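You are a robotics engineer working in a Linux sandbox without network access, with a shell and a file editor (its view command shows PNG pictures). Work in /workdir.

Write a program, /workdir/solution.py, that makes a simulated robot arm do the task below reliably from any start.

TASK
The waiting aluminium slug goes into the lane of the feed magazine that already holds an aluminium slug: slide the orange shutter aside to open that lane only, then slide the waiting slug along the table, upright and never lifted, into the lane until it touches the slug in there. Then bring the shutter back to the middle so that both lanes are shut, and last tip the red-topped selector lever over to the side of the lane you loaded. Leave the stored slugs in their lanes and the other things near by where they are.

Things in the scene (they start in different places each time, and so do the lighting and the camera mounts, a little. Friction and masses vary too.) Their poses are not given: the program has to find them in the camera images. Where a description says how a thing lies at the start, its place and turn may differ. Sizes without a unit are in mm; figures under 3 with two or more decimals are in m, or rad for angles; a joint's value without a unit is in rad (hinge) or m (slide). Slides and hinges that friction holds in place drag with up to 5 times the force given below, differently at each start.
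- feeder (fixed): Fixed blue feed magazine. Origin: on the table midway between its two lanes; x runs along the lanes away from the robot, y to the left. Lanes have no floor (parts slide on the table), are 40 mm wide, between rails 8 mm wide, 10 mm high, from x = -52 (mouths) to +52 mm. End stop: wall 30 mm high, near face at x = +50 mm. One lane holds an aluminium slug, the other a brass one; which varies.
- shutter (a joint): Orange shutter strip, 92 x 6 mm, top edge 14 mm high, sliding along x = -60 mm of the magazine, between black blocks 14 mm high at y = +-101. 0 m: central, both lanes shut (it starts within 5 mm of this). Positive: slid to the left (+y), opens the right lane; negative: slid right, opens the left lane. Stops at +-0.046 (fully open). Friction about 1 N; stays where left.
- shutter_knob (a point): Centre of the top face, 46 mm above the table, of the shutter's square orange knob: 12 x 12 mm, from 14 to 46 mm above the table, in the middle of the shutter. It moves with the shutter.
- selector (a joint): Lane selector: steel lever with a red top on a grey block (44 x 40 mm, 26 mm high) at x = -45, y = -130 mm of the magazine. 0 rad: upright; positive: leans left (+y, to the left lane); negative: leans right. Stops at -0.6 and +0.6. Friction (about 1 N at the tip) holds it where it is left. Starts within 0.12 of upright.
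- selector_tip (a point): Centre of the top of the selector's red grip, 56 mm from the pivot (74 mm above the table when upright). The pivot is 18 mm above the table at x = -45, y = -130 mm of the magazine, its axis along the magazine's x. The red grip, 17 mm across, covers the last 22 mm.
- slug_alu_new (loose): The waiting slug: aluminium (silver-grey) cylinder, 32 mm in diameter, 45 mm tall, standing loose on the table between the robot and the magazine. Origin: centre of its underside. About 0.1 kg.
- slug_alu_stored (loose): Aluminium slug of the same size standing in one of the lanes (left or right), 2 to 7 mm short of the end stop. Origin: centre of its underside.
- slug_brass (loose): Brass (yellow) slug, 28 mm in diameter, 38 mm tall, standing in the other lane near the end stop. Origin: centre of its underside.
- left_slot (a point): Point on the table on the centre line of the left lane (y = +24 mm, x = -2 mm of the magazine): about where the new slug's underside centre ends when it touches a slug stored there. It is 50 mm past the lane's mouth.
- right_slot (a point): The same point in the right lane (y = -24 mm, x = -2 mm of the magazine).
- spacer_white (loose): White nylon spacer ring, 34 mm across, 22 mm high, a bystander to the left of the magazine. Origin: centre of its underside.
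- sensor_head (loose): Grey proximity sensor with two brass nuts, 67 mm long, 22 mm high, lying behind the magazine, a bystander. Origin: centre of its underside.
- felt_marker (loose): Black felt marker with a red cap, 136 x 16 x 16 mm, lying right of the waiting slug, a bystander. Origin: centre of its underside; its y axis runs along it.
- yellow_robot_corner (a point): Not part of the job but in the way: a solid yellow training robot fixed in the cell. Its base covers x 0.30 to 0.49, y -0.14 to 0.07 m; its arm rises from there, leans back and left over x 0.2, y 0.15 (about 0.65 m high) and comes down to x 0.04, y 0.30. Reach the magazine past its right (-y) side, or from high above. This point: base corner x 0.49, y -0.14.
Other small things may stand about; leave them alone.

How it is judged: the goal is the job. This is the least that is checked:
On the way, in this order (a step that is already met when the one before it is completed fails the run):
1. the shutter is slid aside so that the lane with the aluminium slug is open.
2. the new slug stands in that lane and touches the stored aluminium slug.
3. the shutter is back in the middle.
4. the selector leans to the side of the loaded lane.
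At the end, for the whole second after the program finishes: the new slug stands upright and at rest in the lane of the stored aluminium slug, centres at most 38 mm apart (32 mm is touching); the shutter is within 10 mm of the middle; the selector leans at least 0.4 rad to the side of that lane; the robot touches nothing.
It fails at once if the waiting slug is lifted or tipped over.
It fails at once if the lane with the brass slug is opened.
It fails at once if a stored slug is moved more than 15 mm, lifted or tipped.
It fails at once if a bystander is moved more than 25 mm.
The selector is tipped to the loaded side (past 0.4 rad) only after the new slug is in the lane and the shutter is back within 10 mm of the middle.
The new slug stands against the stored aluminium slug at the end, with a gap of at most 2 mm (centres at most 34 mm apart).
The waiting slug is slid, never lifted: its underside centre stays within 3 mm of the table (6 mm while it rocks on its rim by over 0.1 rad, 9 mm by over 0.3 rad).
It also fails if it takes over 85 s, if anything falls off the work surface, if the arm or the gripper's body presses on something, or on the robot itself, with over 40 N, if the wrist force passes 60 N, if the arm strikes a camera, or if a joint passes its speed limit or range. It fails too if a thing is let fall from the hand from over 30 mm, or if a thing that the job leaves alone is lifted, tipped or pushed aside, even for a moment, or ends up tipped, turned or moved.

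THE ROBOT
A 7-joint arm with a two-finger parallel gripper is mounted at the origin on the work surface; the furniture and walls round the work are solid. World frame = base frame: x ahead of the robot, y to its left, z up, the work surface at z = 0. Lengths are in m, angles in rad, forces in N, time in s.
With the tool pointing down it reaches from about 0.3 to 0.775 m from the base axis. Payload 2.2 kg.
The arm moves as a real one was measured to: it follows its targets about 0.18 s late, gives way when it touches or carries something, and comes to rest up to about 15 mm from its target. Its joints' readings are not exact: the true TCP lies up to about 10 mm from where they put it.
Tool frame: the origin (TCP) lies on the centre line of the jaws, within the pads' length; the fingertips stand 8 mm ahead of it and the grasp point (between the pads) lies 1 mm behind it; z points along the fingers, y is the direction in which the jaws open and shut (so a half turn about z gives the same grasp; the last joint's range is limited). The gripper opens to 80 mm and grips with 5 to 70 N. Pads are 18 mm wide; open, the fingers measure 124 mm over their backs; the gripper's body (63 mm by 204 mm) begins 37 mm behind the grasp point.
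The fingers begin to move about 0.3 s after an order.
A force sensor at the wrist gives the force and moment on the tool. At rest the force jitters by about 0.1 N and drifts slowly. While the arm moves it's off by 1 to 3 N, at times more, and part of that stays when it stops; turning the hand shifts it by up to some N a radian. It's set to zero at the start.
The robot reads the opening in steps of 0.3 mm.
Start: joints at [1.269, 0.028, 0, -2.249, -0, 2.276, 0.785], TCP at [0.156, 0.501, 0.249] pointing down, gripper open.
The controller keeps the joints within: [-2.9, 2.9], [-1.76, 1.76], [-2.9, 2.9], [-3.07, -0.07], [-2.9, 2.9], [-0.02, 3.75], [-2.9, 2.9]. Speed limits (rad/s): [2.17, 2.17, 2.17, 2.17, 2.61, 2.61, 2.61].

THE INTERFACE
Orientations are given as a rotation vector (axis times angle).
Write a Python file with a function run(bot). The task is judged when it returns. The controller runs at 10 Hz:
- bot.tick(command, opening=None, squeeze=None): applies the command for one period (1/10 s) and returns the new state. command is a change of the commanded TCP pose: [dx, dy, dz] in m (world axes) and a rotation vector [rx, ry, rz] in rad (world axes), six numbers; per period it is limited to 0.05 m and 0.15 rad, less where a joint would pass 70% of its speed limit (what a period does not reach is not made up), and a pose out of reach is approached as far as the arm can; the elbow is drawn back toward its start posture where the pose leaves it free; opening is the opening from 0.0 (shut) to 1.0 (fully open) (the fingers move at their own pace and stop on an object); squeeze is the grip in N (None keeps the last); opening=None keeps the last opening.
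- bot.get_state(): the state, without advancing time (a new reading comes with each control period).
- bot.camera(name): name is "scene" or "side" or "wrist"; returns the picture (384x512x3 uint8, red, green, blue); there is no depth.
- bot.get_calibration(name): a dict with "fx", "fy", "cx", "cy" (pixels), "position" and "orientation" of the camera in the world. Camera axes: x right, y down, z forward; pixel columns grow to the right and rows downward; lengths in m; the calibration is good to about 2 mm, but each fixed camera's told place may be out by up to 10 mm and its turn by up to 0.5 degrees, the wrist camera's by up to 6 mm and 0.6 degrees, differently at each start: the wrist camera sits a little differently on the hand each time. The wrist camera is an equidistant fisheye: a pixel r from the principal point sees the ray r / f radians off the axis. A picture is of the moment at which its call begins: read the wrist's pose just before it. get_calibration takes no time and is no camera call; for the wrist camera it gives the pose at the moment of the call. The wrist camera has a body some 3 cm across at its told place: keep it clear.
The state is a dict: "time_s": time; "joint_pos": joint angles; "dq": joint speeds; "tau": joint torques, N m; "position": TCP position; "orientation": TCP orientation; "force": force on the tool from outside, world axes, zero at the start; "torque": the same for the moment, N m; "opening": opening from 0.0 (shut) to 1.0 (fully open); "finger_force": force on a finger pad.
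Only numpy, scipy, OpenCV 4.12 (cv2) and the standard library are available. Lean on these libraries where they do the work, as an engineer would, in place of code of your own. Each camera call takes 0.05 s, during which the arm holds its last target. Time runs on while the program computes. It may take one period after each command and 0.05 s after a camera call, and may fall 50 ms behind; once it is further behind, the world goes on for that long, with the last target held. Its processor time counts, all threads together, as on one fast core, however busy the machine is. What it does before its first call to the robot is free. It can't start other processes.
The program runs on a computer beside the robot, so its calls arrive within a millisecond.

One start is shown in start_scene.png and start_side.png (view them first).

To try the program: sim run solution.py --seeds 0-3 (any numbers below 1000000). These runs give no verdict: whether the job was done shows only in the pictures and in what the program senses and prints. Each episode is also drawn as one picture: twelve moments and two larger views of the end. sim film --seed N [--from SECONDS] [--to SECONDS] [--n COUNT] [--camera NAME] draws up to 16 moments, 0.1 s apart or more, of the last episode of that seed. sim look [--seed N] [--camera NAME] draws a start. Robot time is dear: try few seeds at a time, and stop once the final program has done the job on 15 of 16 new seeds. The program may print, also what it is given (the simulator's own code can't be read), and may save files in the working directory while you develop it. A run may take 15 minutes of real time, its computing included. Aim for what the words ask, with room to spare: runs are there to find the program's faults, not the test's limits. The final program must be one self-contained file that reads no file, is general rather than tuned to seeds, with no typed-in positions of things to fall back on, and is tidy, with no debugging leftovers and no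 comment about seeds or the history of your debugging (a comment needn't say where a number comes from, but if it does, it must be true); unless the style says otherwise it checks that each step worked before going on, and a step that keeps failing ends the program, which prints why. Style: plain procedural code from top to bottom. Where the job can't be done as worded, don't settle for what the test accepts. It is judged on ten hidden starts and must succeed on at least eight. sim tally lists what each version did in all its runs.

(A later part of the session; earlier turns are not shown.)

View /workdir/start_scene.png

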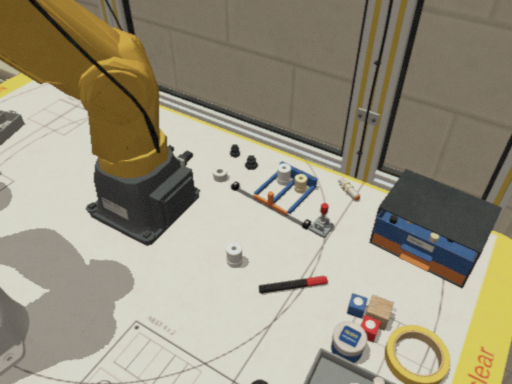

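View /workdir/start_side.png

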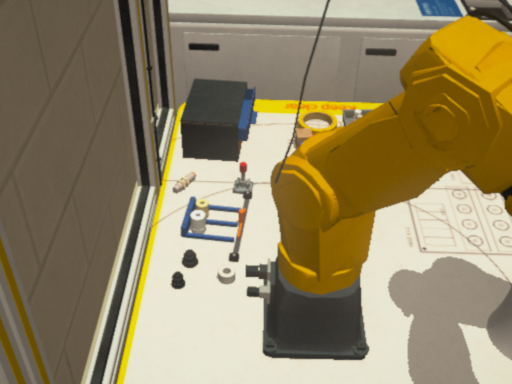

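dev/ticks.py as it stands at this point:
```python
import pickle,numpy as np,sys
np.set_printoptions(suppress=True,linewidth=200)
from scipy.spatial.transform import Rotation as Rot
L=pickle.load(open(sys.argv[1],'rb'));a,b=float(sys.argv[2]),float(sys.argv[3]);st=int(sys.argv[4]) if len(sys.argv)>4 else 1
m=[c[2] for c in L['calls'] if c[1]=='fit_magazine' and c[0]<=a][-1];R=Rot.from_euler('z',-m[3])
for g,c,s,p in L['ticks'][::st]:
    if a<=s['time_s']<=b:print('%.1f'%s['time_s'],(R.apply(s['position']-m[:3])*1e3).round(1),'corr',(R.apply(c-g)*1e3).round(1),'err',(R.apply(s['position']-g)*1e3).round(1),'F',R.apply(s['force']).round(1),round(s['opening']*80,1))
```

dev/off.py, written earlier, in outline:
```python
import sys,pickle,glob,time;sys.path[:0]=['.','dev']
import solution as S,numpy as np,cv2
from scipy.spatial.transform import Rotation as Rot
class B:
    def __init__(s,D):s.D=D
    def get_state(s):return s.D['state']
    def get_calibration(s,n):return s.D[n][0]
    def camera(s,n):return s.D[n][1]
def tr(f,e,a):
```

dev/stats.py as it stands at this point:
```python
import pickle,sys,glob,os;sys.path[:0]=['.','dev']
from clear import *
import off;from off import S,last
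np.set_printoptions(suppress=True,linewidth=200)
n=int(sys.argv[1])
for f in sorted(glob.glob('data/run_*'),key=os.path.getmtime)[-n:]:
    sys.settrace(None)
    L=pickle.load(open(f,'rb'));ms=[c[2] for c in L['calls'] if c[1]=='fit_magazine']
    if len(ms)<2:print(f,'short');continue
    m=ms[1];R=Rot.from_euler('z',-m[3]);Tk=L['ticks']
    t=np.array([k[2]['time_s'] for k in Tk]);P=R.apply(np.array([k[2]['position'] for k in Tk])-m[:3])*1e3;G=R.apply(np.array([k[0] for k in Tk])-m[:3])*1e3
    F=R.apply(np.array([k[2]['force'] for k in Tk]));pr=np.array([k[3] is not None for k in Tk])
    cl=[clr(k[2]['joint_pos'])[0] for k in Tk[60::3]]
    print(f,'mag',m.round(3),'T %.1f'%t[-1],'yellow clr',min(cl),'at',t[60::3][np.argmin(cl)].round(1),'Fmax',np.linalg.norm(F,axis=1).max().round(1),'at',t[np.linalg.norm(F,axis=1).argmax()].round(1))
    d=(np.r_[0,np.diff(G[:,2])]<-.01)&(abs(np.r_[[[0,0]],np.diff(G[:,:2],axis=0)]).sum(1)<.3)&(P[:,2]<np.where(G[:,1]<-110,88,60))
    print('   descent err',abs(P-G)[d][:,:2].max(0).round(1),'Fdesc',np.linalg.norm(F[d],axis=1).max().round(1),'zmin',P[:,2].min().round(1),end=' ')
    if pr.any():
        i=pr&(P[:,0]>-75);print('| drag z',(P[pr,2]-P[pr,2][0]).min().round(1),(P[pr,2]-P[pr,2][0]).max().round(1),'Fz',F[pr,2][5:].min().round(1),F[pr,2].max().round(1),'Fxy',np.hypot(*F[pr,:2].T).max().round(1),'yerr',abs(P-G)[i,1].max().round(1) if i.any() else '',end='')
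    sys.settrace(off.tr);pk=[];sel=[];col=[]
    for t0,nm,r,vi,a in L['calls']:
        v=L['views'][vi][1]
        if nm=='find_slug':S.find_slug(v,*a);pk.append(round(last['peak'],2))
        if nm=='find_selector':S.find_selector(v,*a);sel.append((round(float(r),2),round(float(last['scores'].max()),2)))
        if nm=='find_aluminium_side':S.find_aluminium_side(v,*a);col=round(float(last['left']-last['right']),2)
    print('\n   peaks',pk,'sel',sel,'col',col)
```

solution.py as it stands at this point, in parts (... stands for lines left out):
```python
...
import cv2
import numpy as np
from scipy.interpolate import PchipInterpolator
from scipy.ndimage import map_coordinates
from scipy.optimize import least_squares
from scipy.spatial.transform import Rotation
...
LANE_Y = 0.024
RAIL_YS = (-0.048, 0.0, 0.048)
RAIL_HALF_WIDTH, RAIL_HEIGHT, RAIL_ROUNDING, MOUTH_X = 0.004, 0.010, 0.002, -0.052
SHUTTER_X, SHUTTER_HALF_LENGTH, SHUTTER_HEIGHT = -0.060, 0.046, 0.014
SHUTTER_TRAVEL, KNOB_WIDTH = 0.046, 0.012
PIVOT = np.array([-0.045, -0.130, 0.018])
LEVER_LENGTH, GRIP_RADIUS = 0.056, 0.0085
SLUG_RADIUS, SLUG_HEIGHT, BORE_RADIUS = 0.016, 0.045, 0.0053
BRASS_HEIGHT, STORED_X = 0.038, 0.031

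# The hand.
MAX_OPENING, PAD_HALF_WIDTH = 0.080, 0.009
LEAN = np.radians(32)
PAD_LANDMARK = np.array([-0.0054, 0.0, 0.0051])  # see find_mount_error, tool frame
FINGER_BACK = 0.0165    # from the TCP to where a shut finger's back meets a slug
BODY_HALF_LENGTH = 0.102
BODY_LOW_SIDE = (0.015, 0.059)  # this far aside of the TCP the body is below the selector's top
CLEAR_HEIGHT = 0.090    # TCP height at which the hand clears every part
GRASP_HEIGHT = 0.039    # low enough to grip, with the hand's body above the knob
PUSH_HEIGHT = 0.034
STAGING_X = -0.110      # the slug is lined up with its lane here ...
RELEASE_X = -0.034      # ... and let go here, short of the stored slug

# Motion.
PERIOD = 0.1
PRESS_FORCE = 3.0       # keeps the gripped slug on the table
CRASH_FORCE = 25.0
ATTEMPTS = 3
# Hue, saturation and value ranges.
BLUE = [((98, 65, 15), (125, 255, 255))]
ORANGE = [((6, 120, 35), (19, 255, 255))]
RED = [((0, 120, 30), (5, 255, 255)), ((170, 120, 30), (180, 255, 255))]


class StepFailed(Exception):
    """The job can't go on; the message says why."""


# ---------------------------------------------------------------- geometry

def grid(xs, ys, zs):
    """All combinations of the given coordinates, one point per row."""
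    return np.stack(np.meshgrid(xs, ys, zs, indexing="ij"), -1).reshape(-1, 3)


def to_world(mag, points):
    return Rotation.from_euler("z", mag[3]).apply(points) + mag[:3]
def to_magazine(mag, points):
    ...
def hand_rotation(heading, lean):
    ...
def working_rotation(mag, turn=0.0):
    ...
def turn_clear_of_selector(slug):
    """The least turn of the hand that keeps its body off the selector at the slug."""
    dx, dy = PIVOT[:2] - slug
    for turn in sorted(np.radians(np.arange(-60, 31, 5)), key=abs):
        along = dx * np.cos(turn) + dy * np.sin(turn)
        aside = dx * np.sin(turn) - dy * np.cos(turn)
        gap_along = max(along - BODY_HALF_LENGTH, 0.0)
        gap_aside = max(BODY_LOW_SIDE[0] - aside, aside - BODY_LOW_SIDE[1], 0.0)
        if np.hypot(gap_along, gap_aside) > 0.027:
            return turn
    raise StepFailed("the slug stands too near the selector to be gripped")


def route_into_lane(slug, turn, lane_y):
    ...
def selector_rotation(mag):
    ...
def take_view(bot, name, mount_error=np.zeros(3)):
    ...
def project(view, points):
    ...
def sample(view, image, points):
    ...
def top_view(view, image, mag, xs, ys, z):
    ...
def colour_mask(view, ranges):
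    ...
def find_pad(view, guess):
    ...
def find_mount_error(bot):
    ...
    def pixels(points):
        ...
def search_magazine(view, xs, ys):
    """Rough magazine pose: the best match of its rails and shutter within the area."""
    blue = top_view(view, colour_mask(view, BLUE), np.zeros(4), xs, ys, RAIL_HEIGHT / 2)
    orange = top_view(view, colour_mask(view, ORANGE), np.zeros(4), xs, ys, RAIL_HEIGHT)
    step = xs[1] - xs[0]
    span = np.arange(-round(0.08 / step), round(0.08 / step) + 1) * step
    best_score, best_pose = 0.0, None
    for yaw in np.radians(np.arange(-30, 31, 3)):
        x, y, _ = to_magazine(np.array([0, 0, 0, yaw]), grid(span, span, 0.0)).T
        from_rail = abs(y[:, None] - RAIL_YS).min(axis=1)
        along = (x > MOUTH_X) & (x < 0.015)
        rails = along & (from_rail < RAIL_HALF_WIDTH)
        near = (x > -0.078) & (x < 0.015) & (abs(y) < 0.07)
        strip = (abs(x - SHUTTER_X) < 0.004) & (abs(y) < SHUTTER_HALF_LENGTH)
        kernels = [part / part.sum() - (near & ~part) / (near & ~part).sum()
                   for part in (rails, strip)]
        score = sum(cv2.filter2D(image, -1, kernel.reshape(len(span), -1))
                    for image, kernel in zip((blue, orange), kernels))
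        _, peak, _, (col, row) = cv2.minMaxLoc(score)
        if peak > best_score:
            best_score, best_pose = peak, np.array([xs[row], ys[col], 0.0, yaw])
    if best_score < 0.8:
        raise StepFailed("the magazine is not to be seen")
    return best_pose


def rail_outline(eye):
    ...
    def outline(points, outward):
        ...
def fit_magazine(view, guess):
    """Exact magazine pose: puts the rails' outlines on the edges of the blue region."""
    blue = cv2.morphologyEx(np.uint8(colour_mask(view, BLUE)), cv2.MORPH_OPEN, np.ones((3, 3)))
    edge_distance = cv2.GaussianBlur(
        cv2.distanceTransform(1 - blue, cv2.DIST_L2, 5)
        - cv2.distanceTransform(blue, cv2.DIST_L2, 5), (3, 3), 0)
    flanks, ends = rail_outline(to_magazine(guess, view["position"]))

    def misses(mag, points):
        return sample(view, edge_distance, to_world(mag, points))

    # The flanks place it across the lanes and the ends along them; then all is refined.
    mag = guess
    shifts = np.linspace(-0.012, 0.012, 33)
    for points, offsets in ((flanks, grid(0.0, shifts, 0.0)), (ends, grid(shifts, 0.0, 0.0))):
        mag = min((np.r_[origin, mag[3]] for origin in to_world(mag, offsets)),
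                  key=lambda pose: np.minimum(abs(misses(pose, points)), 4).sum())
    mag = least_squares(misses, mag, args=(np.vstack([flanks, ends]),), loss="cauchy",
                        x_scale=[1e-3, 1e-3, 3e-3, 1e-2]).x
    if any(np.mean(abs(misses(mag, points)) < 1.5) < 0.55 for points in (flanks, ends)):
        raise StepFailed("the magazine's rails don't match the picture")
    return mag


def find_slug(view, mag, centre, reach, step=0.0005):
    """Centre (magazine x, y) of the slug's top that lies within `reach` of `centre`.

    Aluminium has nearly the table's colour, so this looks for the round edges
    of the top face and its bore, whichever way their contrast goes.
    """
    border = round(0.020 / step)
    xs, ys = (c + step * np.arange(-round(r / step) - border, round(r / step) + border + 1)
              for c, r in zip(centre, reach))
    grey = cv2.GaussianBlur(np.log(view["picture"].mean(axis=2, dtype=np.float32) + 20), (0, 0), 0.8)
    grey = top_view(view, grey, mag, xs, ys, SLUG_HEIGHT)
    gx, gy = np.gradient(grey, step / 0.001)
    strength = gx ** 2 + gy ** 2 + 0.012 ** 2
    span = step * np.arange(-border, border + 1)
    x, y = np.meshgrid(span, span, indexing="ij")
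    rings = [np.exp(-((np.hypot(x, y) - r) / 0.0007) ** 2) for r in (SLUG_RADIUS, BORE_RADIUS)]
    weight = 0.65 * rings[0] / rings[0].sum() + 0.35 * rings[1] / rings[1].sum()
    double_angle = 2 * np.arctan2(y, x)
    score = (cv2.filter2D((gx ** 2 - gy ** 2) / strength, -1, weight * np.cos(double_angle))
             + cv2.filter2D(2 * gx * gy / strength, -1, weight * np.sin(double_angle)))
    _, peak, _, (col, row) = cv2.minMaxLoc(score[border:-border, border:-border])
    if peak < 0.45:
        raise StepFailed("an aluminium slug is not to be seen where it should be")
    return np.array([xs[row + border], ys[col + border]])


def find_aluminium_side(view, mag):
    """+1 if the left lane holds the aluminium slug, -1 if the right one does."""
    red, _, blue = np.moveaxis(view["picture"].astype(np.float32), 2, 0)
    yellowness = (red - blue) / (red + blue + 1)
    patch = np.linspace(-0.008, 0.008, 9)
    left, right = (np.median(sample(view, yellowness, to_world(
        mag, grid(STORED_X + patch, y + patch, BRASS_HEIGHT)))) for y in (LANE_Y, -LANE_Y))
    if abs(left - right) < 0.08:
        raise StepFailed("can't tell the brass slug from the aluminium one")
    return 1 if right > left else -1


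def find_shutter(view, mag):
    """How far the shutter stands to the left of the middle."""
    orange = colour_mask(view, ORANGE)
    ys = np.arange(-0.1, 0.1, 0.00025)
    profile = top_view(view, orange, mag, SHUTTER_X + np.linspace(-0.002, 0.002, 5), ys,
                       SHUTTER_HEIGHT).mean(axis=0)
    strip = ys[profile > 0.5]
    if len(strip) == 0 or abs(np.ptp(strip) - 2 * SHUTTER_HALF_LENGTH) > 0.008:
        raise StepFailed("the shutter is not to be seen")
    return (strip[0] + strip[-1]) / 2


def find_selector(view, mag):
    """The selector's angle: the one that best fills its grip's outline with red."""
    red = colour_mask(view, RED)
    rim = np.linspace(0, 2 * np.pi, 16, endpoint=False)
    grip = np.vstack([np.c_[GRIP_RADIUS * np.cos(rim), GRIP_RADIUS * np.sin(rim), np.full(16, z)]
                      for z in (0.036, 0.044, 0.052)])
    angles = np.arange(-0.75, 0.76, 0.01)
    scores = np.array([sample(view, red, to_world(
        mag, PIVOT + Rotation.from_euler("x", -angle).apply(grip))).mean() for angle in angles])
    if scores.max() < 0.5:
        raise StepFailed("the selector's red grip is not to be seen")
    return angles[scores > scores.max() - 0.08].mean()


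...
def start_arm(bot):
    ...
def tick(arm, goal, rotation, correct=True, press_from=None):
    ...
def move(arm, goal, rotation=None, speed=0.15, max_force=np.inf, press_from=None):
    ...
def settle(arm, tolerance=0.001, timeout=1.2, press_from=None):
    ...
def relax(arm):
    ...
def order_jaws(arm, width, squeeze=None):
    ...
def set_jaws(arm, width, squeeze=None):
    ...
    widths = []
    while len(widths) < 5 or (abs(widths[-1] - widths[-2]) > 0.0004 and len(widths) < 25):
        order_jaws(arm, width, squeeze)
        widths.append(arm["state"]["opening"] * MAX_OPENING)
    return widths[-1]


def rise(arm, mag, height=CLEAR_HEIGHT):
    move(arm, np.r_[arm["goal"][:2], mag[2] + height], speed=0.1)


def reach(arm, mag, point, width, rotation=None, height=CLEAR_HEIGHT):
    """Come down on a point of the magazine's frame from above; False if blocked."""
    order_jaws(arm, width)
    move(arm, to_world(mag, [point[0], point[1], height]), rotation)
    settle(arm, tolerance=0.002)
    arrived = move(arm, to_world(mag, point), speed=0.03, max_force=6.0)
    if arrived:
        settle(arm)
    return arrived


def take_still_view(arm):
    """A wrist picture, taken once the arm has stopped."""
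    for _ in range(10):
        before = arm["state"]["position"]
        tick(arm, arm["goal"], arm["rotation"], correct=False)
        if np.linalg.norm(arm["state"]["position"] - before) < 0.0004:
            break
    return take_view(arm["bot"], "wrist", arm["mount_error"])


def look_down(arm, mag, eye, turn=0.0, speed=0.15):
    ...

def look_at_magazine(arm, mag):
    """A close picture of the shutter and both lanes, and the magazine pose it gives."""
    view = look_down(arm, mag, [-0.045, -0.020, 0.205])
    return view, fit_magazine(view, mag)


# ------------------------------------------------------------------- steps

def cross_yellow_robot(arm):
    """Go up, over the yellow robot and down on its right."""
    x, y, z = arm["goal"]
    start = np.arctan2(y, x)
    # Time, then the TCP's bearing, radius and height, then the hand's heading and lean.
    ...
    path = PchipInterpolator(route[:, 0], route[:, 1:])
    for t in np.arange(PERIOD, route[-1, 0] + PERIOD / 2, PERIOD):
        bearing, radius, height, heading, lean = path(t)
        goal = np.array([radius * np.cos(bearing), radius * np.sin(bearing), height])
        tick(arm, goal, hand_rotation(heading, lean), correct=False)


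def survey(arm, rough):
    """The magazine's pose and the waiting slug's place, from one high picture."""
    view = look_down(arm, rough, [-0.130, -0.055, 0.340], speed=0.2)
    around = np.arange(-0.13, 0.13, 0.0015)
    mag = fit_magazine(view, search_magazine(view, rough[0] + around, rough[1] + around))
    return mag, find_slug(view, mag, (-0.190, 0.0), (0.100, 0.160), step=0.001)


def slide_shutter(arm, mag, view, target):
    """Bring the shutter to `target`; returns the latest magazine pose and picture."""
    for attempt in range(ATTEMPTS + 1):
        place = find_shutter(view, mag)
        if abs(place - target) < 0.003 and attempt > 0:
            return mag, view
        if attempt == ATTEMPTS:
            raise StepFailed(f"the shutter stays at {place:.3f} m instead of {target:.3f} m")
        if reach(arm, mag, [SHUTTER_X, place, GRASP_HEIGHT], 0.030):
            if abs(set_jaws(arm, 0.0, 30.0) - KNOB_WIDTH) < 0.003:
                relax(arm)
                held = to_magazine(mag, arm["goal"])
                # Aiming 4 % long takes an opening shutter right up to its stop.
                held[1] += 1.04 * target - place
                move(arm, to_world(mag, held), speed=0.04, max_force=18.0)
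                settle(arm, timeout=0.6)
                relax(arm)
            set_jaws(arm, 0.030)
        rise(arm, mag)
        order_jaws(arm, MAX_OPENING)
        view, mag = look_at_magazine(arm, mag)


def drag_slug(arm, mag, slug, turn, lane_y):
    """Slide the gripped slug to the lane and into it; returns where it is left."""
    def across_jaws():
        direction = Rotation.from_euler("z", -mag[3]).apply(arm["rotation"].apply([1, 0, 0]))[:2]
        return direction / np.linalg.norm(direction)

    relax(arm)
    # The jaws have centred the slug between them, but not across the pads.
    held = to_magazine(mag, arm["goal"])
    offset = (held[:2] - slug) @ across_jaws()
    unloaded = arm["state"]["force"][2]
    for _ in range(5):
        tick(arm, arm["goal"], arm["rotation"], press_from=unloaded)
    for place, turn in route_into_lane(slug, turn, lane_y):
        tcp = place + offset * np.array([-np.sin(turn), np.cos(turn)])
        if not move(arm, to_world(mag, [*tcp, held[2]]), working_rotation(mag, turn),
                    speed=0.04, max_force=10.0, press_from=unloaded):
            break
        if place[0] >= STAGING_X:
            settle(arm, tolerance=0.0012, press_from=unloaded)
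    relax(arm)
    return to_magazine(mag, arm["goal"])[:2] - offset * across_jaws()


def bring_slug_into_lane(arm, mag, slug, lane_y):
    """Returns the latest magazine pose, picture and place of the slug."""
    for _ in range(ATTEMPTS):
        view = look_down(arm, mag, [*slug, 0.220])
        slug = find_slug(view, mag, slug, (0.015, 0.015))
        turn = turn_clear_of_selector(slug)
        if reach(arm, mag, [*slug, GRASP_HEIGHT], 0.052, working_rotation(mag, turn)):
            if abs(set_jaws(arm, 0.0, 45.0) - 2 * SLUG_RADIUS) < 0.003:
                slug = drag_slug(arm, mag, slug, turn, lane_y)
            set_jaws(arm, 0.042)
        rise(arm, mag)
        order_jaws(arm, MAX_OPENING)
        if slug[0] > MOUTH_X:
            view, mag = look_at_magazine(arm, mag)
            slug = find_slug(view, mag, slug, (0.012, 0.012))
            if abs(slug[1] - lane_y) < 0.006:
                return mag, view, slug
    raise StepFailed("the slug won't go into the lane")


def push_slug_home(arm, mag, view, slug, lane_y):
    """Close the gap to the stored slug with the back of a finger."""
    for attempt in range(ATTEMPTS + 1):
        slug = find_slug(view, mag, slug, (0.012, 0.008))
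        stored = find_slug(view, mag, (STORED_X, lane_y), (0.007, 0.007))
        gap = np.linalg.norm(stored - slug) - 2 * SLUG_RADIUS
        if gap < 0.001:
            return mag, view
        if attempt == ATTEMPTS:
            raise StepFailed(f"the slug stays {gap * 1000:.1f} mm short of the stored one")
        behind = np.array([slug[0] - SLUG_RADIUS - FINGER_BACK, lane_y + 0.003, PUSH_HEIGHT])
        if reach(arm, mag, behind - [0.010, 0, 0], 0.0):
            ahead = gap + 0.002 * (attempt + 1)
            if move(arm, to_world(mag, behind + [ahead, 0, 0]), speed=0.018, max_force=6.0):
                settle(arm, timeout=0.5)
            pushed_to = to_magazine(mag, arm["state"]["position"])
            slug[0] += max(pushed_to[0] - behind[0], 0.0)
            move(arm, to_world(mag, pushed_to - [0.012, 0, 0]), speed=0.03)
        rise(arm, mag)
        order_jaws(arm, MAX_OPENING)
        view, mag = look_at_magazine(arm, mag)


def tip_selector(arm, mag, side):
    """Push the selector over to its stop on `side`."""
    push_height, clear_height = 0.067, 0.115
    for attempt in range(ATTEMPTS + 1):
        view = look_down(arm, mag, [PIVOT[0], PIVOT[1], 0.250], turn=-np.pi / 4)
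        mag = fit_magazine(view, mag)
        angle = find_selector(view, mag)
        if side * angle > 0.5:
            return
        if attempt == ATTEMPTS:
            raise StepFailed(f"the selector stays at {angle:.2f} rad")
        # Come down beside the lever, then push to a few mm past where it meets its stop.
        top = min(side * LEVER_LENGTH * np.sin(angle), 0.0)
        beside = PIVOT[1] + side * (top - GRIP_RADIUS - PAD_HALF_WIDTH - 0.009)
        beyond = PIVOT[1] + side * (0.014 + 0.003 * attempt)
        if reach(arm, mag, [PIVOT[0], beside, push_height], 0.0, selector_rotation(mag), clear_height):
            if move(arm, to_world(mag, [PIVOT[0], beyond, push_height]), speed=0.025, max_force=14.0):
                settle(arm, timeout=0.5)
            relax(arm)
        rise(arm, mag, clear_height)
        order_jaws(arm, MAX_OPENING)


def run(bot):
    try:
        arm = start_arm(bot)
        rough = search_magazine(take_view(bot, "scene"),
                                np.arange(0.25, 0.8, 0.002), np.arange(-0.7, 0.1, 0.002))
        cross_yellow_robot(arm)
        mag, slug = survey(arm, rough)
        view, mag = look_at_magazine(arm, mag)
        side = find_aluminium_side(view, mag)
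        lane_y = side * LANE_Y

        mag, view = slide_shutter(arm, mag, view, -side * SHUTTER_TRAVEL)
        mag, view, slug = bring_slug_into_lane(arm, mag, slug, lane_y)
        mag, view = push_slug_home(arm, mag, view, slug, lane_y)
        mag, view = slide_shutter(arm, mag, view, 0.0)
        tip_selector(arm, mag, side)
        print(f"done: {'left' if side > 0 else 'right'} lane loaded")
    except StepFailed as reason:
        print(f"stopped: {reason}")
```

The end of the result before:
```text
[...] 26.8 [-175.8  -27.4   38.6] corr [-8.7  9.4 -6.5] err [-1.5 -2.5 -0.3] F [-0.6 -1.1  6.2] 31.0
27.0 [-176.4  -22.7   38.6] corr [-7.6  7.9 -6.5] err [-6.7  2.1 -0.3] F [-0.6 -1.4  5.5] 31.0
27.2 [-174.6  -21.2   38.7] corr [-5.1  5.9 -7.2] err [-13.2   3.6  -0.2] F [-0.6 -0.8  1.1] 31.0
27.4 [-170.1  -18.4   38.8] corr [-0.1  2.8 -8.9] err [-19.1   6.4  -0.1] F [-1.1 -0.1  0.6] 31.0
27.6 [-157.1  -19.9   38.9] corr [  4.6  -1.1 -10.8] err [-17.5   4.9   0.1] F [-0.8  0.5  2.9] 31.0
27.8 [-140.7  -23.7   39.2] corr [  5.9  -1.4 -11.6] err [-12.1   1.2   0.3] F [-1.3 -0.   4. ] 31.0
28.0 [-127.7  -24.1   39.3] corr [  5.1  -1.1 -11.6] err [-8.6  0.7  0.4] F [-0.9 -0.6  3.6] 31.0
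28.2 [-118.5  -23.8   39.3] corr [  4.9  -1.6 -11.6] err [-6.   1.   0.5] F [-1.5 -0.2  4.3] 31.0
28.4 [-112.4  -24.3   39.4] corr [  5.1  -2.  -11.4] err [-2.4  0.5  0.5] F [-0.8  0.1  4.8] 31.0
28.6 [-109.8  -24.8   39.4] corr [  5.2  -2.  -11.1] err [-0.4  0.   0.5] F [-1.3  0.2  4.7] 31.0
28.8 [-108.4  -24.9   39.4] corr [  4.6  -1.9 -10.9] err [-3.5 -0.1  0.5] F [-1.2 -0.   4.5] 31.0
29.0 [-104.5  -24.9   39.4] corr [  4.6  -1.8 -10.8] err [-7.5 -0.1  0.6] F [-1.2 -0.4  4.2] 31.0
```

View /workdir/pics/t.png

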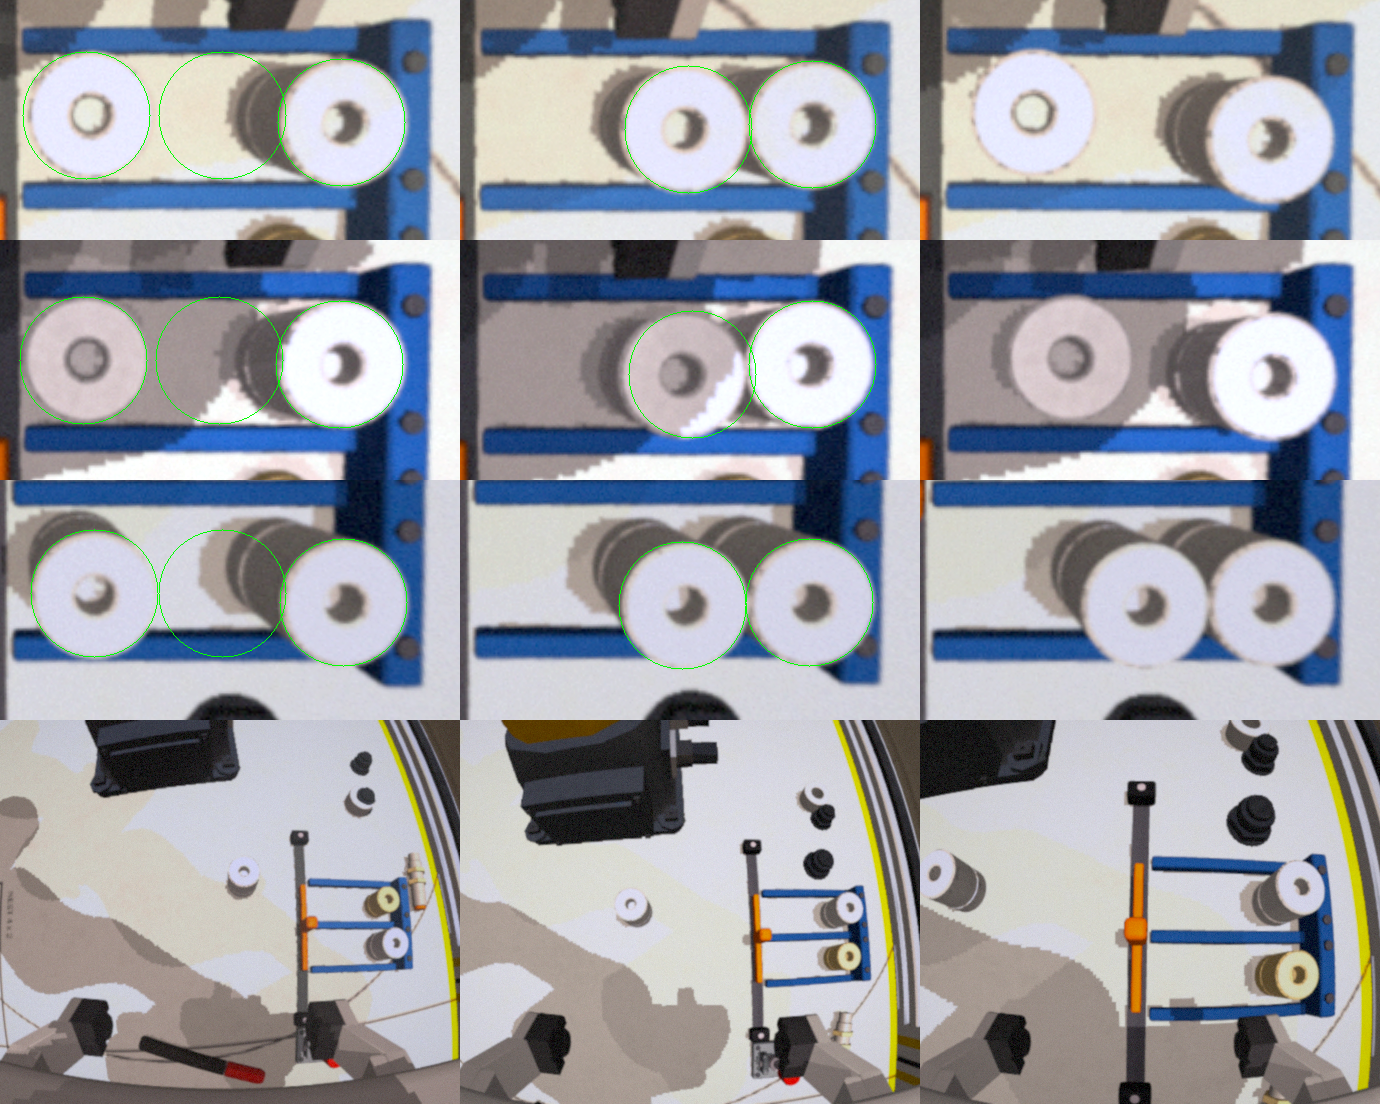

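```bash
cd /workdir; python3 dev/ticks.py data/run_119801.pkl 45.5 47.2; python3 dev/ticks.py data/run_119801.pkl 38.4 39.6; sim film --seed 7 --from 45.2 --to 46.7 --n 16 --camera wrist
```

```text
45.6 [-29.4 -23.   33.3] corr [ 6.2 -1.6 -5.3] err [12.1 -1.  -0.5] F [-2.1 -0.5  1.3] 0.3
45.7 [-29.7 -23.2  33.1] corr [ 2.8 -1.2 -5.1] err [11.7 -1.3 -4.9] F [-0.8 -0.5  1.1] 0.3
45.8 [-30.2 -23.3  32.8] corr [ 5.9 -1.7 -5.4] err [ 11.2  -1.3 -15.5] F [-0.3  0.1 -0.4] 0.3
45.9 [-29.7 -23.9  34.3] corr [ 5.9 -1.7 -5.4] err [ 11.7  -1.9 -27.6] F [-0.3  0.1 -1. ] 0.3
46.0 [-28.7 -24.7  40.6] corr [ 5.9 -1.7 -5.4] err [ 12.7  -2.7 -34.8] F [-0.7  0.2 -1. ] 0.3
46.1 [-27.8 -25.6  52. ] corr [ 5.9 -1.7 -5.4] err [ 13.6  -3.6 -33.8] F [-0.6 -0.1 -0.8] 0.3
46.2 [-27.  -27.   65.7] corr [ 5.9 -1.7 -5.4] err [ 14.4  -5.  -24.3] F [0.3 0.4 0.2] 0.3
46.4 [-26.2 -27.9  84.5] corr [ 5.9 -1.7 -5.4] err [17.4 -1.9 -5.4] F [-0.1 -0.1  0.8] 0.3
46.5 [-27.3 -28.3  85.7] corr [ 5.9 -1.7 -5.4] err [21.   6.6 -3.6] F [0.3 0.4 0.3] 0.3
46.6 [-30.2 -31.3  84.9] corr [ 5.9 -1.7 -5.4] err [22.8 12.4 -4.1] F [ 0.6  0.9 -0.4] 6.6
46.7 [-35.  -38.   84.3] corr [ 5.9 -1.7 -5.4] err [20.2  9.7 -4.5] F [0.7 0.3 0.3] 16.0
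46.8 [-39.9 -45.1  83.9] corr [ 5.9 -1.7 -5.4] err [15.3  2.7 -4.9] F [ 0.4 -0.6 -0.1] 26.0
46.9 [-43.  -49.3  83.8] corr [ 5.9 -1.7 -5.4] err [12.2 -1.6 -5. ] F [-0.8 -0.1 -0. ] 36.0
47.0 [-43.7 -50.2  83.8] corr [ 5.9 -1.7 -5.4] err [11.5 -2.5 -5. ] F [-0.2 -0.5 -0.1] 45.7
47.1 [-43.8 -50.2  83.8] corr [ 5.9 -1.7 -5.4] err [11.4 -2.4 -5. ] F [-0.1 -0.1 -0. ] 55.7
38.4 [-32.4 -21.2  33.6] corr [ 5.7 -1.3 -4. ] err [ 1.3 -0.2 -0.4] F [-0.5 -0.1  0.1] 0.3
38.5 [-32.4 -21.2  33.6] corr [ 5.7 -1.2 -3.9] err [ 4.3 -0.2 -0.3] F [-0.5 -0.2  0. ] 0.3
38.6 [-32.4 -21.3  33.6] corr [ 5.5 -1.1 -3.9] err [ 7.9 -0.2 -0.1] F [-0.5 -0.1  0. ] 0.3
38.7 [-32.4 -21.3  33.6] corr [ 4.4 -1.1 -3.8] err [10.9 -0.1 -0. ] F [-0.5 -0.   0.1] 0.3
38.8 [-32.6 -21.4  33.5] corr [ 1.9 -1.  -3.8] err [12.  -0.2 -0.1] F [ 0.1 -0.2  0.2] 0.3
38.9 [-33.9 -21.8  32.9] corr [-1.4 -0.9 -3.7] err [10.7 -0.6 -4.9] F [0.3 0.  0.3] 0.3
39.0 [-35.8 -22.4  32. ] corr [ 1.9 -1.  -3.8] err [  8.8  -1.3 -16.2] F [-0.2 -0.  -0.4] 0.3
39.1 [-36.3 -23.4  33.7] corr [ 1.9 -1.  -3.8] err [  8.3  -2.3 -28. ] F [ 0.1  0.6 -0.9] 0.3
39.2 [-35.6 -24.2  41.2] corr [ 1.9 -1.  -3.8] err [  9.   -3.  -34.1] F [ 0.1  0.2 -0.5] 0.3
39.3 [-34.2 -25.2  54. ] corr [ 1.9 -1.  -3.8] err [ 10.4  -4.  -31.8] F [0.1 0.2 0.4] 0.3
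39.4 [-33.  -26.1  68.5] corr [ 1.9 -1.  -3.8] err [ 11.5  -5.  -21.5] F [ 0.5 -0.1  0.9] 0.3
picture: /workdir/pics/part_3_7.png
```

View /workdir/pics/part_3_7.png

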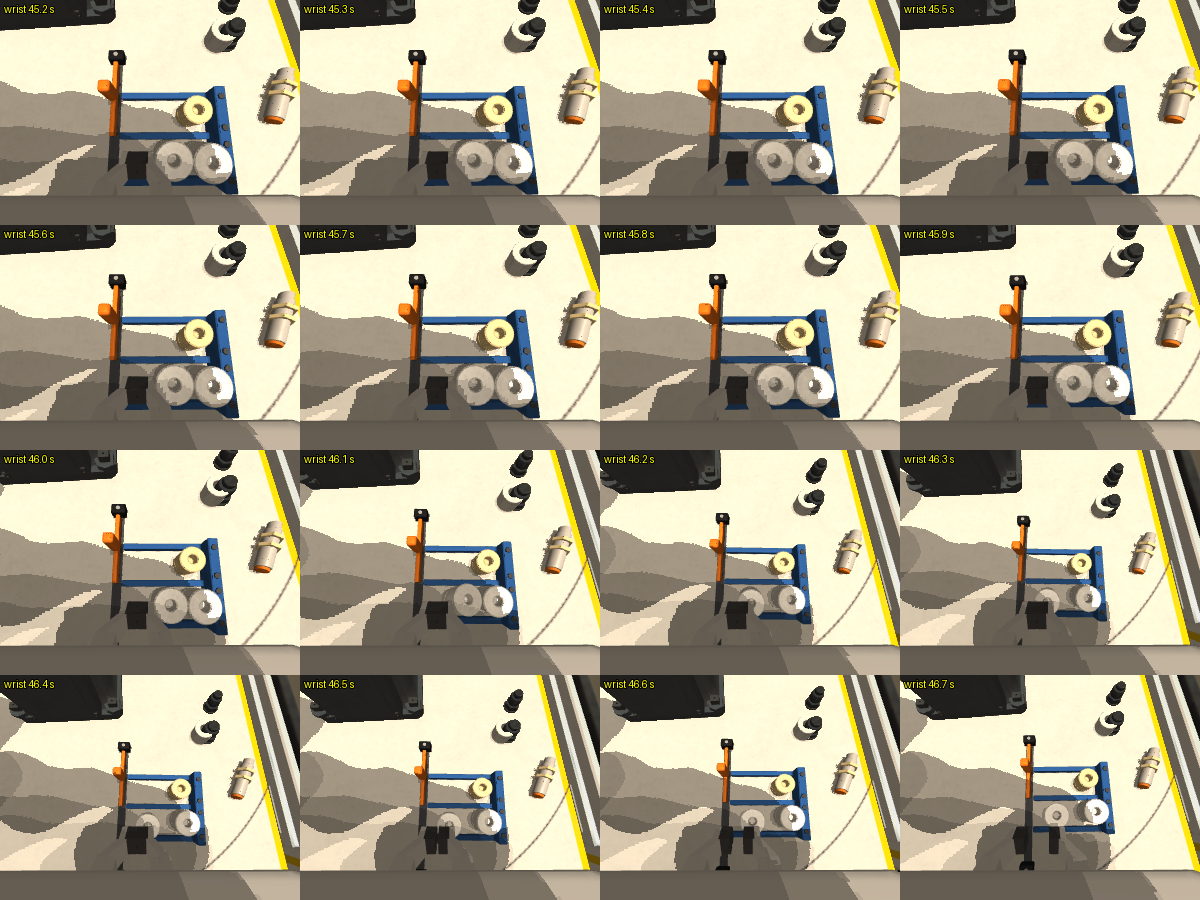

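```bash
cd /workdir; cat > dev/o7.py <<'E'
from off import *
sys.settrace(None)
def score(v,mag,centre,reach,step,sig,eps,wb,chroma,R=.016,w=.0007):
    border=round(.02/step);xs,ys=(c+step*np.arange(-round(r/step)-border,round(r/step)+border+1) for c,r in zip(centre,reach))
    lg=np.log(v['picture'].astype('f4')+20);ch=[lg.mean(2)]+([chroma*(lg[...,0]-lg[...,2])] if chroma else [])
    A=B_=St=0
    for c in ch:
        g=S.top_view(v,cv2.GaussianBlur(c,(0,0),sig),mag,xs,ys,.045);gx,gy=np.gradient(g,step/.001);A=A+gx**2-gy**2;B_=B_+2*gx*gy;St=St+gx**2+gy**2
    St=St+eps**2;span=step*np.arange(-border,border+1);x,y=np.meshgrid(span,span,indexing='ij')
    rg=[np.exp(-((np.hypot(x,y)-r)/w)**2) for r in (R,.0053)];wt=(1-wb)*rg[0]/rg[0].sum()+wb*rg[1]/rg[1].sum();a=2*np.arctan2(y,x)
    s=(cv2.filter2D(A/St,-1,wt*np.cos(a))+cv2.filter2D(B_/St,-1,wt*np.sin(a)))[border:-border,border:-border]
    _,p,_,(c,r)=cv2.minMaxLoc(s);s=s.copy();cv2.circle(s,(c,r),int(.014/step),0,-1);return p,s.max(),xs[r+border],ys[c+border]
D=[]
for f in sorted(glob.glob('data/run_*')):
    L=pickle.load(open(f,'rb'));c=[c for c in L['calls'] if c[1]=='find_slug'][0];D.append((L['views'][c[3]][1],*c[4]))
for sig,eps,wb,chm,R in [(.8,.012,.35,0,.016),(.8,.006,.35,0,.016),(.8,.004,.35,0,.016),(.8,.006,.35,0,.0155),(.8,.006,.45,0,.0155),(.8,.006,.35,.5,.0155),(1.1,.004,.35,.5,.0155),(1.1,.004,.35,1,.0155),(.8,.006,.35,.5,.015)]:
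    r=np.array([score(*d,.001,sig,eps,wb,chm,R)[:2] for d in D]);print(sig,eps,wb,chm,R,r[:,0].round(2),r[:,1].max().round(2))
E
python3 dev/o7.py
```

```text
0.8 0.012 0.35 0 0.016 [0.87 0.76 0.65 0.71 0.51 0.83 0.47 0.82 0.82] 0.53
0.8 0.006 0.35 0 0.016 [0.89 0.81 0.73 0.74 0.58 0.87 0.54 0.86 0.87] 0.55
0.8 0.004 0.35 0 0.016 [0.91 0.83 0.75 0.75 0.61 0.88 0.57 0.87 0.88] 0.55
0.8 0.006 0.35 0 0.0155 [0.93 0.88 0.81 0.76 0.64 0.9  0.57 0.89 0.89] 0.53
0.8 0.006 0.45 0 0.0155 [0.93 0.88 0.81 0.74 0.64 0.89 0.58 0.88 0.88] 0.5
0.8 0.006 0.35 0.5 0.0155 [0.93 0.9  0.87 0.76 0.71 0.9  0.65 0.88 0.88] 0.53
1.1 0.004 0.35 0.5 0.0155 [0.94 0.92 0.89 0.75 0.71 0.9  0.66 0.89 0.9 ] 0.55
1.1 0.004 0.35 1 0.0155 [0.94 0.93 0.93 0.75 0.76 0.91 0.72 0.88 0.9 ] 0.56
0.8 0.006 0.35 0.5 0.015 [0.95 0.92 0.91 0.76 0.77 0.91 0.73 0.88 0.89] 0.54
```

```bash
cd /workdir; python3 - <<'E'
s=open('dev/o7.py').read()
s=s.replace("return p,s.max(),xs[r+border],ys[c+border]","_,p2,_,(c,r)=cv2.minMaxLoc(s);return p,p2,*S.to_world(mag,[xs[r+border],ys[c+border],0])[:2]")
s=s[:s.index("for sig,eps")]+'''
for a in [(1,.004,.35,1,.015),(1,.004,.45,1,.015),(1,.004,.35,1,.0152,.001)]:
    print(a);print(np.array([score(*d,.001,*a) for d in D]).round(2).T)
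'''
open('dev/o7.py','w').write(s)
E
python3 dev/o7.py
```

```text
(1, 0.004, 0.35, 1, 0.015)
[[ 0.95  0.94  0.94  0.76  0.82  0.93  0.8   0.87  0.9 ]
 [ 0.47  0.55  0.36  0.42  0.51  0.55  0.41  0.52  0.55]
 [ 0.48  0.48  0.29  0.33  0.48  0.48  0.35  0.48  0.48]
 [-0.14 -0.14 -0.4  -0.13 -0.13 -0.14 -0.14 -0.14 -0.14]]
(1, 0.004, 0.45, 1, 0.015)
[[ 0.95  0.93  0.93  0.74  0.79  0.92  0.78  0.87  0.9 ]
 [ 0.44  0.51  0.33  0.42  0.47  0.51  0.45  0.49  0.51]
 [ 0.33  0.48  0.29  0.33  0.48  0.48  0.35  0.48  0.48]
 [-0.12 -0.14 -0.4  -0.13 -0.13 -0.14 -0.14 -0.14 -0.14]]
(1, 0.004, 0.35, 1, 0.0152, 0.001)
[[ 0.94  0.93  0.92  0.74  0.79  0.9   0.75  0.86  0.89]
 [ 0.45  0.53  0.35  0.41  0.5   0.54  0.39  0.52  0.54]
 [ 0.48  0.48  0.3   0.33  0.48  0.48  0.35  0.48  0.48]
 [-0.14 -0.14 -0.4  -0.13 -0.13 -0.14 -0.14 -0.14 -0.14]]
```

```bash
cd /workdir; python3 - <<'E'
s=open('solution.py').read()
def rep(a,b,n=1):
    global s
    assert s.count(a)==n,(a,s.count(a))
    s=s.replace(a,b)
rep('''    """The job can't go on; the message says why."""
''','''    """The job can't go on; the message says why."""


class NotSeen(StepFailed):
    """A picture doesn't show what was looked for."""
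''')
for m in ["the magazine is not to be seen","the magazine's rails don't","an aluminium slug is not","can't tell the brass","the shutter is not to be seen","the selector's red grip is not"]:
    rep('StepFailed("'+m,'NotSeen("'+m)
rep("SLUG_RADIUS, SLUG_HEIGHT, BORE_RADIUS = 0.016, 0.045, 0.0053","SLUG_RADIUS, SLUG_HEIGHT = 0.016, 0.045\nFACE_RADIUS, BORE_RADIUS = 0.015, 0.0053   # the slug's chamfered top face")
rep("BRASS_HEIGHT, STORED_X = 0.038, 0.031\n","BRASS_HEIGHT, STORED_X = 0.038, 0.031\nYELLOW_ROBOT_Y = -0.14  # the right side of its base, world frame\n")
rep("RELEASE_X = -0.034","RELEASE_X = -0.038")
a=s.index("    grey = cv2.GaussianBlur(np.log");b=s.index("    span = step * np.arange(-border")
s=s[:a]+'''    logs = cv2.GaussianBlur(np.log(view["picture"] + np.float32(20)), (0, 0), 1.0)
    brightness_and_tint = np.dstack([logs.mean(axis=2), logs[..., 0] - logs[..., 2]])
    gx, gy = np.gradient(top_view(view, brightness_and_tint, mag, xs, ys, SLUG_HEIGHT),
                         step / 0.001, axis=(0, 1))
    strength = (gx ** 2 + gy ** 2).sum(axis=2) + 0.004 ** 2
'''+s[b:]
rep("for r in (SLUG_RADIUS, BORE_RADIUS)","for r in (FACE_RADIUS, BORE_RADIUS)")
rep("cv2.filter2D((gx ** 2 - gy ** 2) / strength, -1, weight * np.cos(double_angle))","cv2.filter2D((gx ** 2 - gy ** 2).sum(axis=2) / strength, -1,\n                          weight * np.cos(double_angle))")
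rep("cv2.filter2D(2 * gx * gy / strength, -1, weight * np.sin(double_angle)))\n","""cv2.filter2D((2 * gx * gy).sum(axis=2) / strength, -1,
                            weight * np.sin(double_angle)))
    world_y = to_world(mag, grid(xs, ys, 0.0))[:, 1].reshape(score.shape)
    score[world_y > YELLOW_ROBOT_Y - SLUG_RADIUS] = 0.0
""")
rep("peak < 0.45","peak < 0.5")
rep("def find_slug(view, mag, centre, reach, step=0.0005)","def find_slug(view, mag, centre, within, step=0.0005)")
rep("lies within `reach` of","lies `within` (x, y) of")
rep("zip(centre, reach)","zip(centre, within)")
rep('''    if abs(left - right) < 0.08:''','''    if abs(left - right) < 0.05:''')
rep('''    return 1 if right > left else -1
''','''    side = 1 if right > left else -1
    find_stored_slug(view, mag, side * LANE_Y)  # its size must agree with its colour
    return side
''')
rep('''def find_aluminium_side(''','''def find_stored_slug(view, mag, lane_y):
    return find_slug(view, mag, (STORED_X, lane_y), (0.007, 0.007))


def find_aluminium_side(''')
a=s.index("def rise(");b=s.index("def reach(")
s=s[:a]+'''def rise(arm, mag, height=CLEAR_HEIGHT):
    """Go straight up, then open the jaws out of the camera's way."""
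    move(arm, np.r_[arm["goal"][:2], mag[2] + height], speed=0.05)
    order_jaws(arm, MAX_OPENING)


'''+s[b:]
a=s.index("def take_still_view(");b=s.index("# ------------------------------------------------------------------- steps")
s=s[:a]+'''def look_down(arm, mag, eye, turn):
    """A wrist picture from the point `eye` of the magazine's frame, with the arm at rest."""
    bot = arm["bot"]
    state = bot.get_state()
    mount = Rotation.from_rotvec(state["orientation"]).apply(
        bot.get_calibration("wrist")["position"] - state["position"], inverse=True)
    rotation = working_rotation(mag, turn)
    goal = to_world(mag, eye) - rotation.apply(mount)
    if np.linalg.norm(goal - arm["goal"]) > 0.008:
        move(arm, goal, rotation)
    for _ in range(10):
        before = arm["state"]["position"]
        tick(arm, arm["goal"], arm["rotation"], correct=False)
        if np.linalg.norm(arm["state"]["position"] - before) < 0.0004:
            break
    return take_view(bot, "wrist", arm["mount_error"])


def observe(arm, mag, eye, measure, turn=0.0):
    """The result of measure(view), tried from other eye points while it can't see."""
    for shift in ([0.0, 0.0, 0.0], [0.015, 0.015, 0.030], [-0.015, -0.020, 0.030]):
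        try:
            return measure(look_down(arm, mag, np.add(eye, shift), turn))
        except NotSeen as problem:
            reason = str(problem)
    raise StepFailed(reason)


def inspect_magazine(arm, mag, measure, eye=(-0.045, -0.020, 0.205), turn=0.0):
    """A fresh magazine pose and the result of measure(view, pose), from one close picture."""
    def fit_and_measure(view):
        pose = fit_magazine(view, mag)
        return pose, measure(view, pose)

    return observe(arm, mag, eye, fit_and_measure, turn)


'''+s[b:]
a=s.index("def survey(");b=s.index("def drag_slug(")
s=s[:a]+'''def survey(arm, rough):
    """The magazine's pose and the waiting slug's place, from one high picture."""
    def measure(view):
        around = np.arange(-0.13, 0.13, 0.0015)
        mag = fit_magazine(view, search_magazine(view, rough[0] + around, rough[1] + around))
        return mag, find_slug(view, mag, (-0.195, 0.0), (0.105, 0.170), step=0.001)

    return observe(arm, rough, [-0.130, -0.055, 0.340], measure)


def slide_shutter(arm, mag, target):
    """Bring the shutter to `target` by its knob; returns the latest magazine pose."""
    for attempt in range(ATTEMPTS + 1):
        mag, place = inspect_magazine(arm, mag, find_shutter)
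        if abs(place - target) < 0.0035:
            return mag
        if attempt == ATTEMPTS:
            raise StepFailed(f"the shutter stays at {place:.3f} m instead of {target:.3f} m")
        if reach(arm, mag, [SHUTTER_X, place, GRASP_HEIGHT], 0.032):
            if abs(set_jaws(arm, 0.0, 30.0) - KNOB_WIDTH) < 0.003:
                relax(arm)
                held = to_magazine(mag, arm["goal"])
                # Aiming 4 % long takes an opening shutter right up to its stop.
                held[1] += 1.04 * target - place
                move(arm, to_world(mag, held), speed=0.04, max_force=18.0)
                settle(arm, timeout=0.6)
                relax(arm)
            set_jaws(arm, 0.032)
        rise(arm, mag)


'''+s[b:]
a=s.index("def bring_slug_into_lane(");b=s.index("def tip_selector(")
s=s[:a]+'''def bring_slug_into_lane(arm, mag, slug, lane_y):
    """Grip the slug and slide it into the lane; returns the latest magazine pose and its place."""
    def find_it(view, pose=mag):
        return find_slug(view, pose, slug, (0.018, 0.018))

    for _ in range(ATTEMPTS):
        slug = observe(arm, mag, [*slug, 0.220], find_it)
        turn = turn_clear_of_selector(slug)
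        if reach(arm, mag, [*slug, GRASP_HEIGHT], 0.052, working_rotation(mag, turn)):
            if abs(set_jaws(arm, 0.0, 45.0) - 2 * SLUG_RADIUS) < 0.003:
                slug = drag_slug(arm, mag, slug, turn, lane_y)
            set_jaws(arm, 0.050)
        rise(arm, mag)
        if slug[0] > MOUTH_X:
            mag, slug = inspect_magazine(arm, mag, find_it)
            if abs(slug[1] - lane_y) < 0.006:
                return mag, slug
    raise StepFailed("the slug won't go into the lane")


def push_slug_home(arm, mag, lane_y):
    """Close the gap to the stored slug with the back of a finger; returns the magazine pose."""
    def find_both(view, pose):
        return (find_slug(view, pose, (-0.022, lane_y), (0.030, 0.007)),
                find_stored_slug(view, pose, lane_y))

    for attempt in range(ATTEMPTS + 1):
        mag, (slug, stored) = inspect_magazine(arm, mag, find_both)
        gap = np.linalg.norm(stored - slug) - 2 * SLUG_RADIUS
        if gap < 0.001:
            return mag
        if attempt == ATTEMPTS:
            raise StepFailed(f"the slug stays {gap * 1000:.1f} mm short of the stored one")
        behind = np.array([slug[0] - SLUG_RADIUS - FINGER_BACK, lane_y + 0.002, PUSH_HEIGHT])
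        if reach(arm, mag, behind - [0.010, 0.0, 0.0], 0.0):
            beyond = behind + [gap + 0.002 + 0.001 * attempt, 0.0, 0.0]
            if move(arm, to_world(mag, beyond), speed=0.018, max_force=4.0):
                settle(arm, timeout=0.5)
            # A finger that rose from here would catch the slug's rim.
            relax(arm)
            move(arm, to_world(mag, to_magazine(mag, arm["goal"]) - [0.016, 0.0, 0.0]), speed=0.04)
            settle(arm, tolerance=0.004)
        rise(arm, mag)


'''+s[b:]
rep('''        view = look_down(arm, mag, [PIVOT[0], PIVOT[1], 0.250], turn=-np.pi / 4)
        mag = fit_magazine(view, mag)
        angle = find_selector(view, mag)
''','''        mag, angle = inspect_magazine(arm, mag, find_selector, [*PIVOT[:2], 0.250], -np.pi / 4)
''')
rep('''        rise(arm, mag, clear_height)
        order_jaws(arm, MAX_OPENING)
''','''        rise(arm, mag, clear_height)
''')
rep('''        view, mag = look_at_magazine(arm, mag)
        side = find_aluminium_side(view, mag)
''','''        mag, side = inspect_magazine(arm, mag, find_aluminium_side)
''')
a=s.index("        mag, view = slide_shutter(arm, mag, view, -side");b=s.index("        tip_selector(arm, mag, side)\n        print")
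s=s[:a]+'''        mag = slide_shutter(arm, mag, -side * SHUTTER_TRAVEL)
        mag = bring_slug_into_lane(arm, mag, slug, lane_y)
        mag = push_slug_home(arm, mag, lane_y)
        mag = slide_shutter(arm, mag, 0.0)
'''+s[b:]
rep("                return mag, slug\n    raise StepFailed(\"the slug won't","                return mag\n    raise StepFailed(\"the slug won't")
rep("returns the latest magazine pose and its place.","returns the latest magazine pose.")
open('solution.py','w').write(s)
E
cat > dev/o8.py <<'E'
from off import *
for f in sorted(glob.glob('data/run_*')):
    L=pickle.load(open(f,'rb'));o=[]
    for t,n,r,vi,a in L['calls']:
        v=L['views'][vi][1]
        if n=='find_slug':
            x=S.find_slug(v,*a,**({'step':.001} if not o else {}));o.append((round(last['peak'],2),*((x-r)*1e3).round(1).tolist()))
        if n=='find_aluminium_side':
            try:S.find_stored_slug(v,a[0],-r*.024)
            except S.NotSeen:pass
            br=last['peak']
    print(f,round(br,2),o)
E
python3 dev/o8.py; sed -i "s/if nm=='find_slug':S.find_slug(v,\*a);/if nm=='find_slug':S.find_slug(v,*a,**({'step':.001} if not pk else {}));/" dev/stats.py
```

```text
data/run_104801.pkl 0.69 [(0.95, 0.0, 0.0), (0.96, 0.0, 0.5), (0.96, 0.0, 0.5), (0.96, -32.5, 0.5), (0.93, 0.0, 0.0), (0.94, 0.0, 0.5), (0.9, 0.0, 0.0)]
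data/run_110747.pkl 0.78 [(0.94, -1.0, 0.0), (0.97, 0.0, 0.5), (0.96, 0.0, 0.5), (0.96, -29.2, 0.5), (0.95, 0.0, 0.5), (0.95, 0.0, 0.0), (0.94, 0.0, 0.0)]
data/run_117371.pkl 0.72 [(0.94, -1.0, 1.0), (0.93, -1.0, 0.0), (0.93, 0.5, 0.0), (0.93, -31.0, 0.0), (0.93, 0.0, 0.0), (0.93, 0.0, 0.0), (0.92, 0.0, 0.0)]
data/run_119801.pkl 0.7 [(0.76, 0.0, 1.0), (0.93, 0.5, 0.5), (0.96, 1.0, -0.5), (0.96, -33.0, -0.5), (0.93, 0.0, 0.0), (0.9, -3.2, 0.0), (0.91, -1.0, 0.0)]
data/run_86133.pkl 0.77 [(0.82, -1.0, 0.0), (0.87, -0.5, -0.5), (0.87, -0.5, 0.0), (0.87, -32.5, 0.0), (0.94, 0.0, 0.0), (0.91, 0.0, -0.5), (0.92, 0.5, -0.5)]
data/run_86899.pkl 0.67 [(0.93, 0.0, 0.0), (0.94, 0.0, 0.0), (0.87, 0.0, 0.5), (0.87, -31.9, 0.5), (0.93, 0.0, 0.0), (0.94, 0.0, 0.0), (0.93, 0.0, 0.0)]
data/run_93832.pkl 0.72 [(0.8, 1.0, 0.0), (0.88, 0.0, -0.5), (0.92, 1.0, -0.5), (0.92, -32.9, -0.5), (0.92, 0.0, 0.0), (0.91, -1.7, 0.0), (0.91, 0.0, 0.0)]
data/run_95989.pkl 0.65 [(0.87, 0.0, 0.0), (0.96, -0.5, 0.0), (0.91, 0.0, 0.5), (0.91, -26.7, 0.5), (0.93, -0.5, 0.0), (0.87, 0.0, -0.5), (0.91, 0.0, 0.0)]
data/run_99893.pkl 0.65 [(0.9, 0.0, 0.0), (0.9, 0.0, 0.0), (0.87, 0.0, 0.0), (0.87, -32.8, 0.0), (0.91, 0.0, 0.0), (0.84, 0.0, 0.0), (0.88, 0.0, 0.0)]
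```

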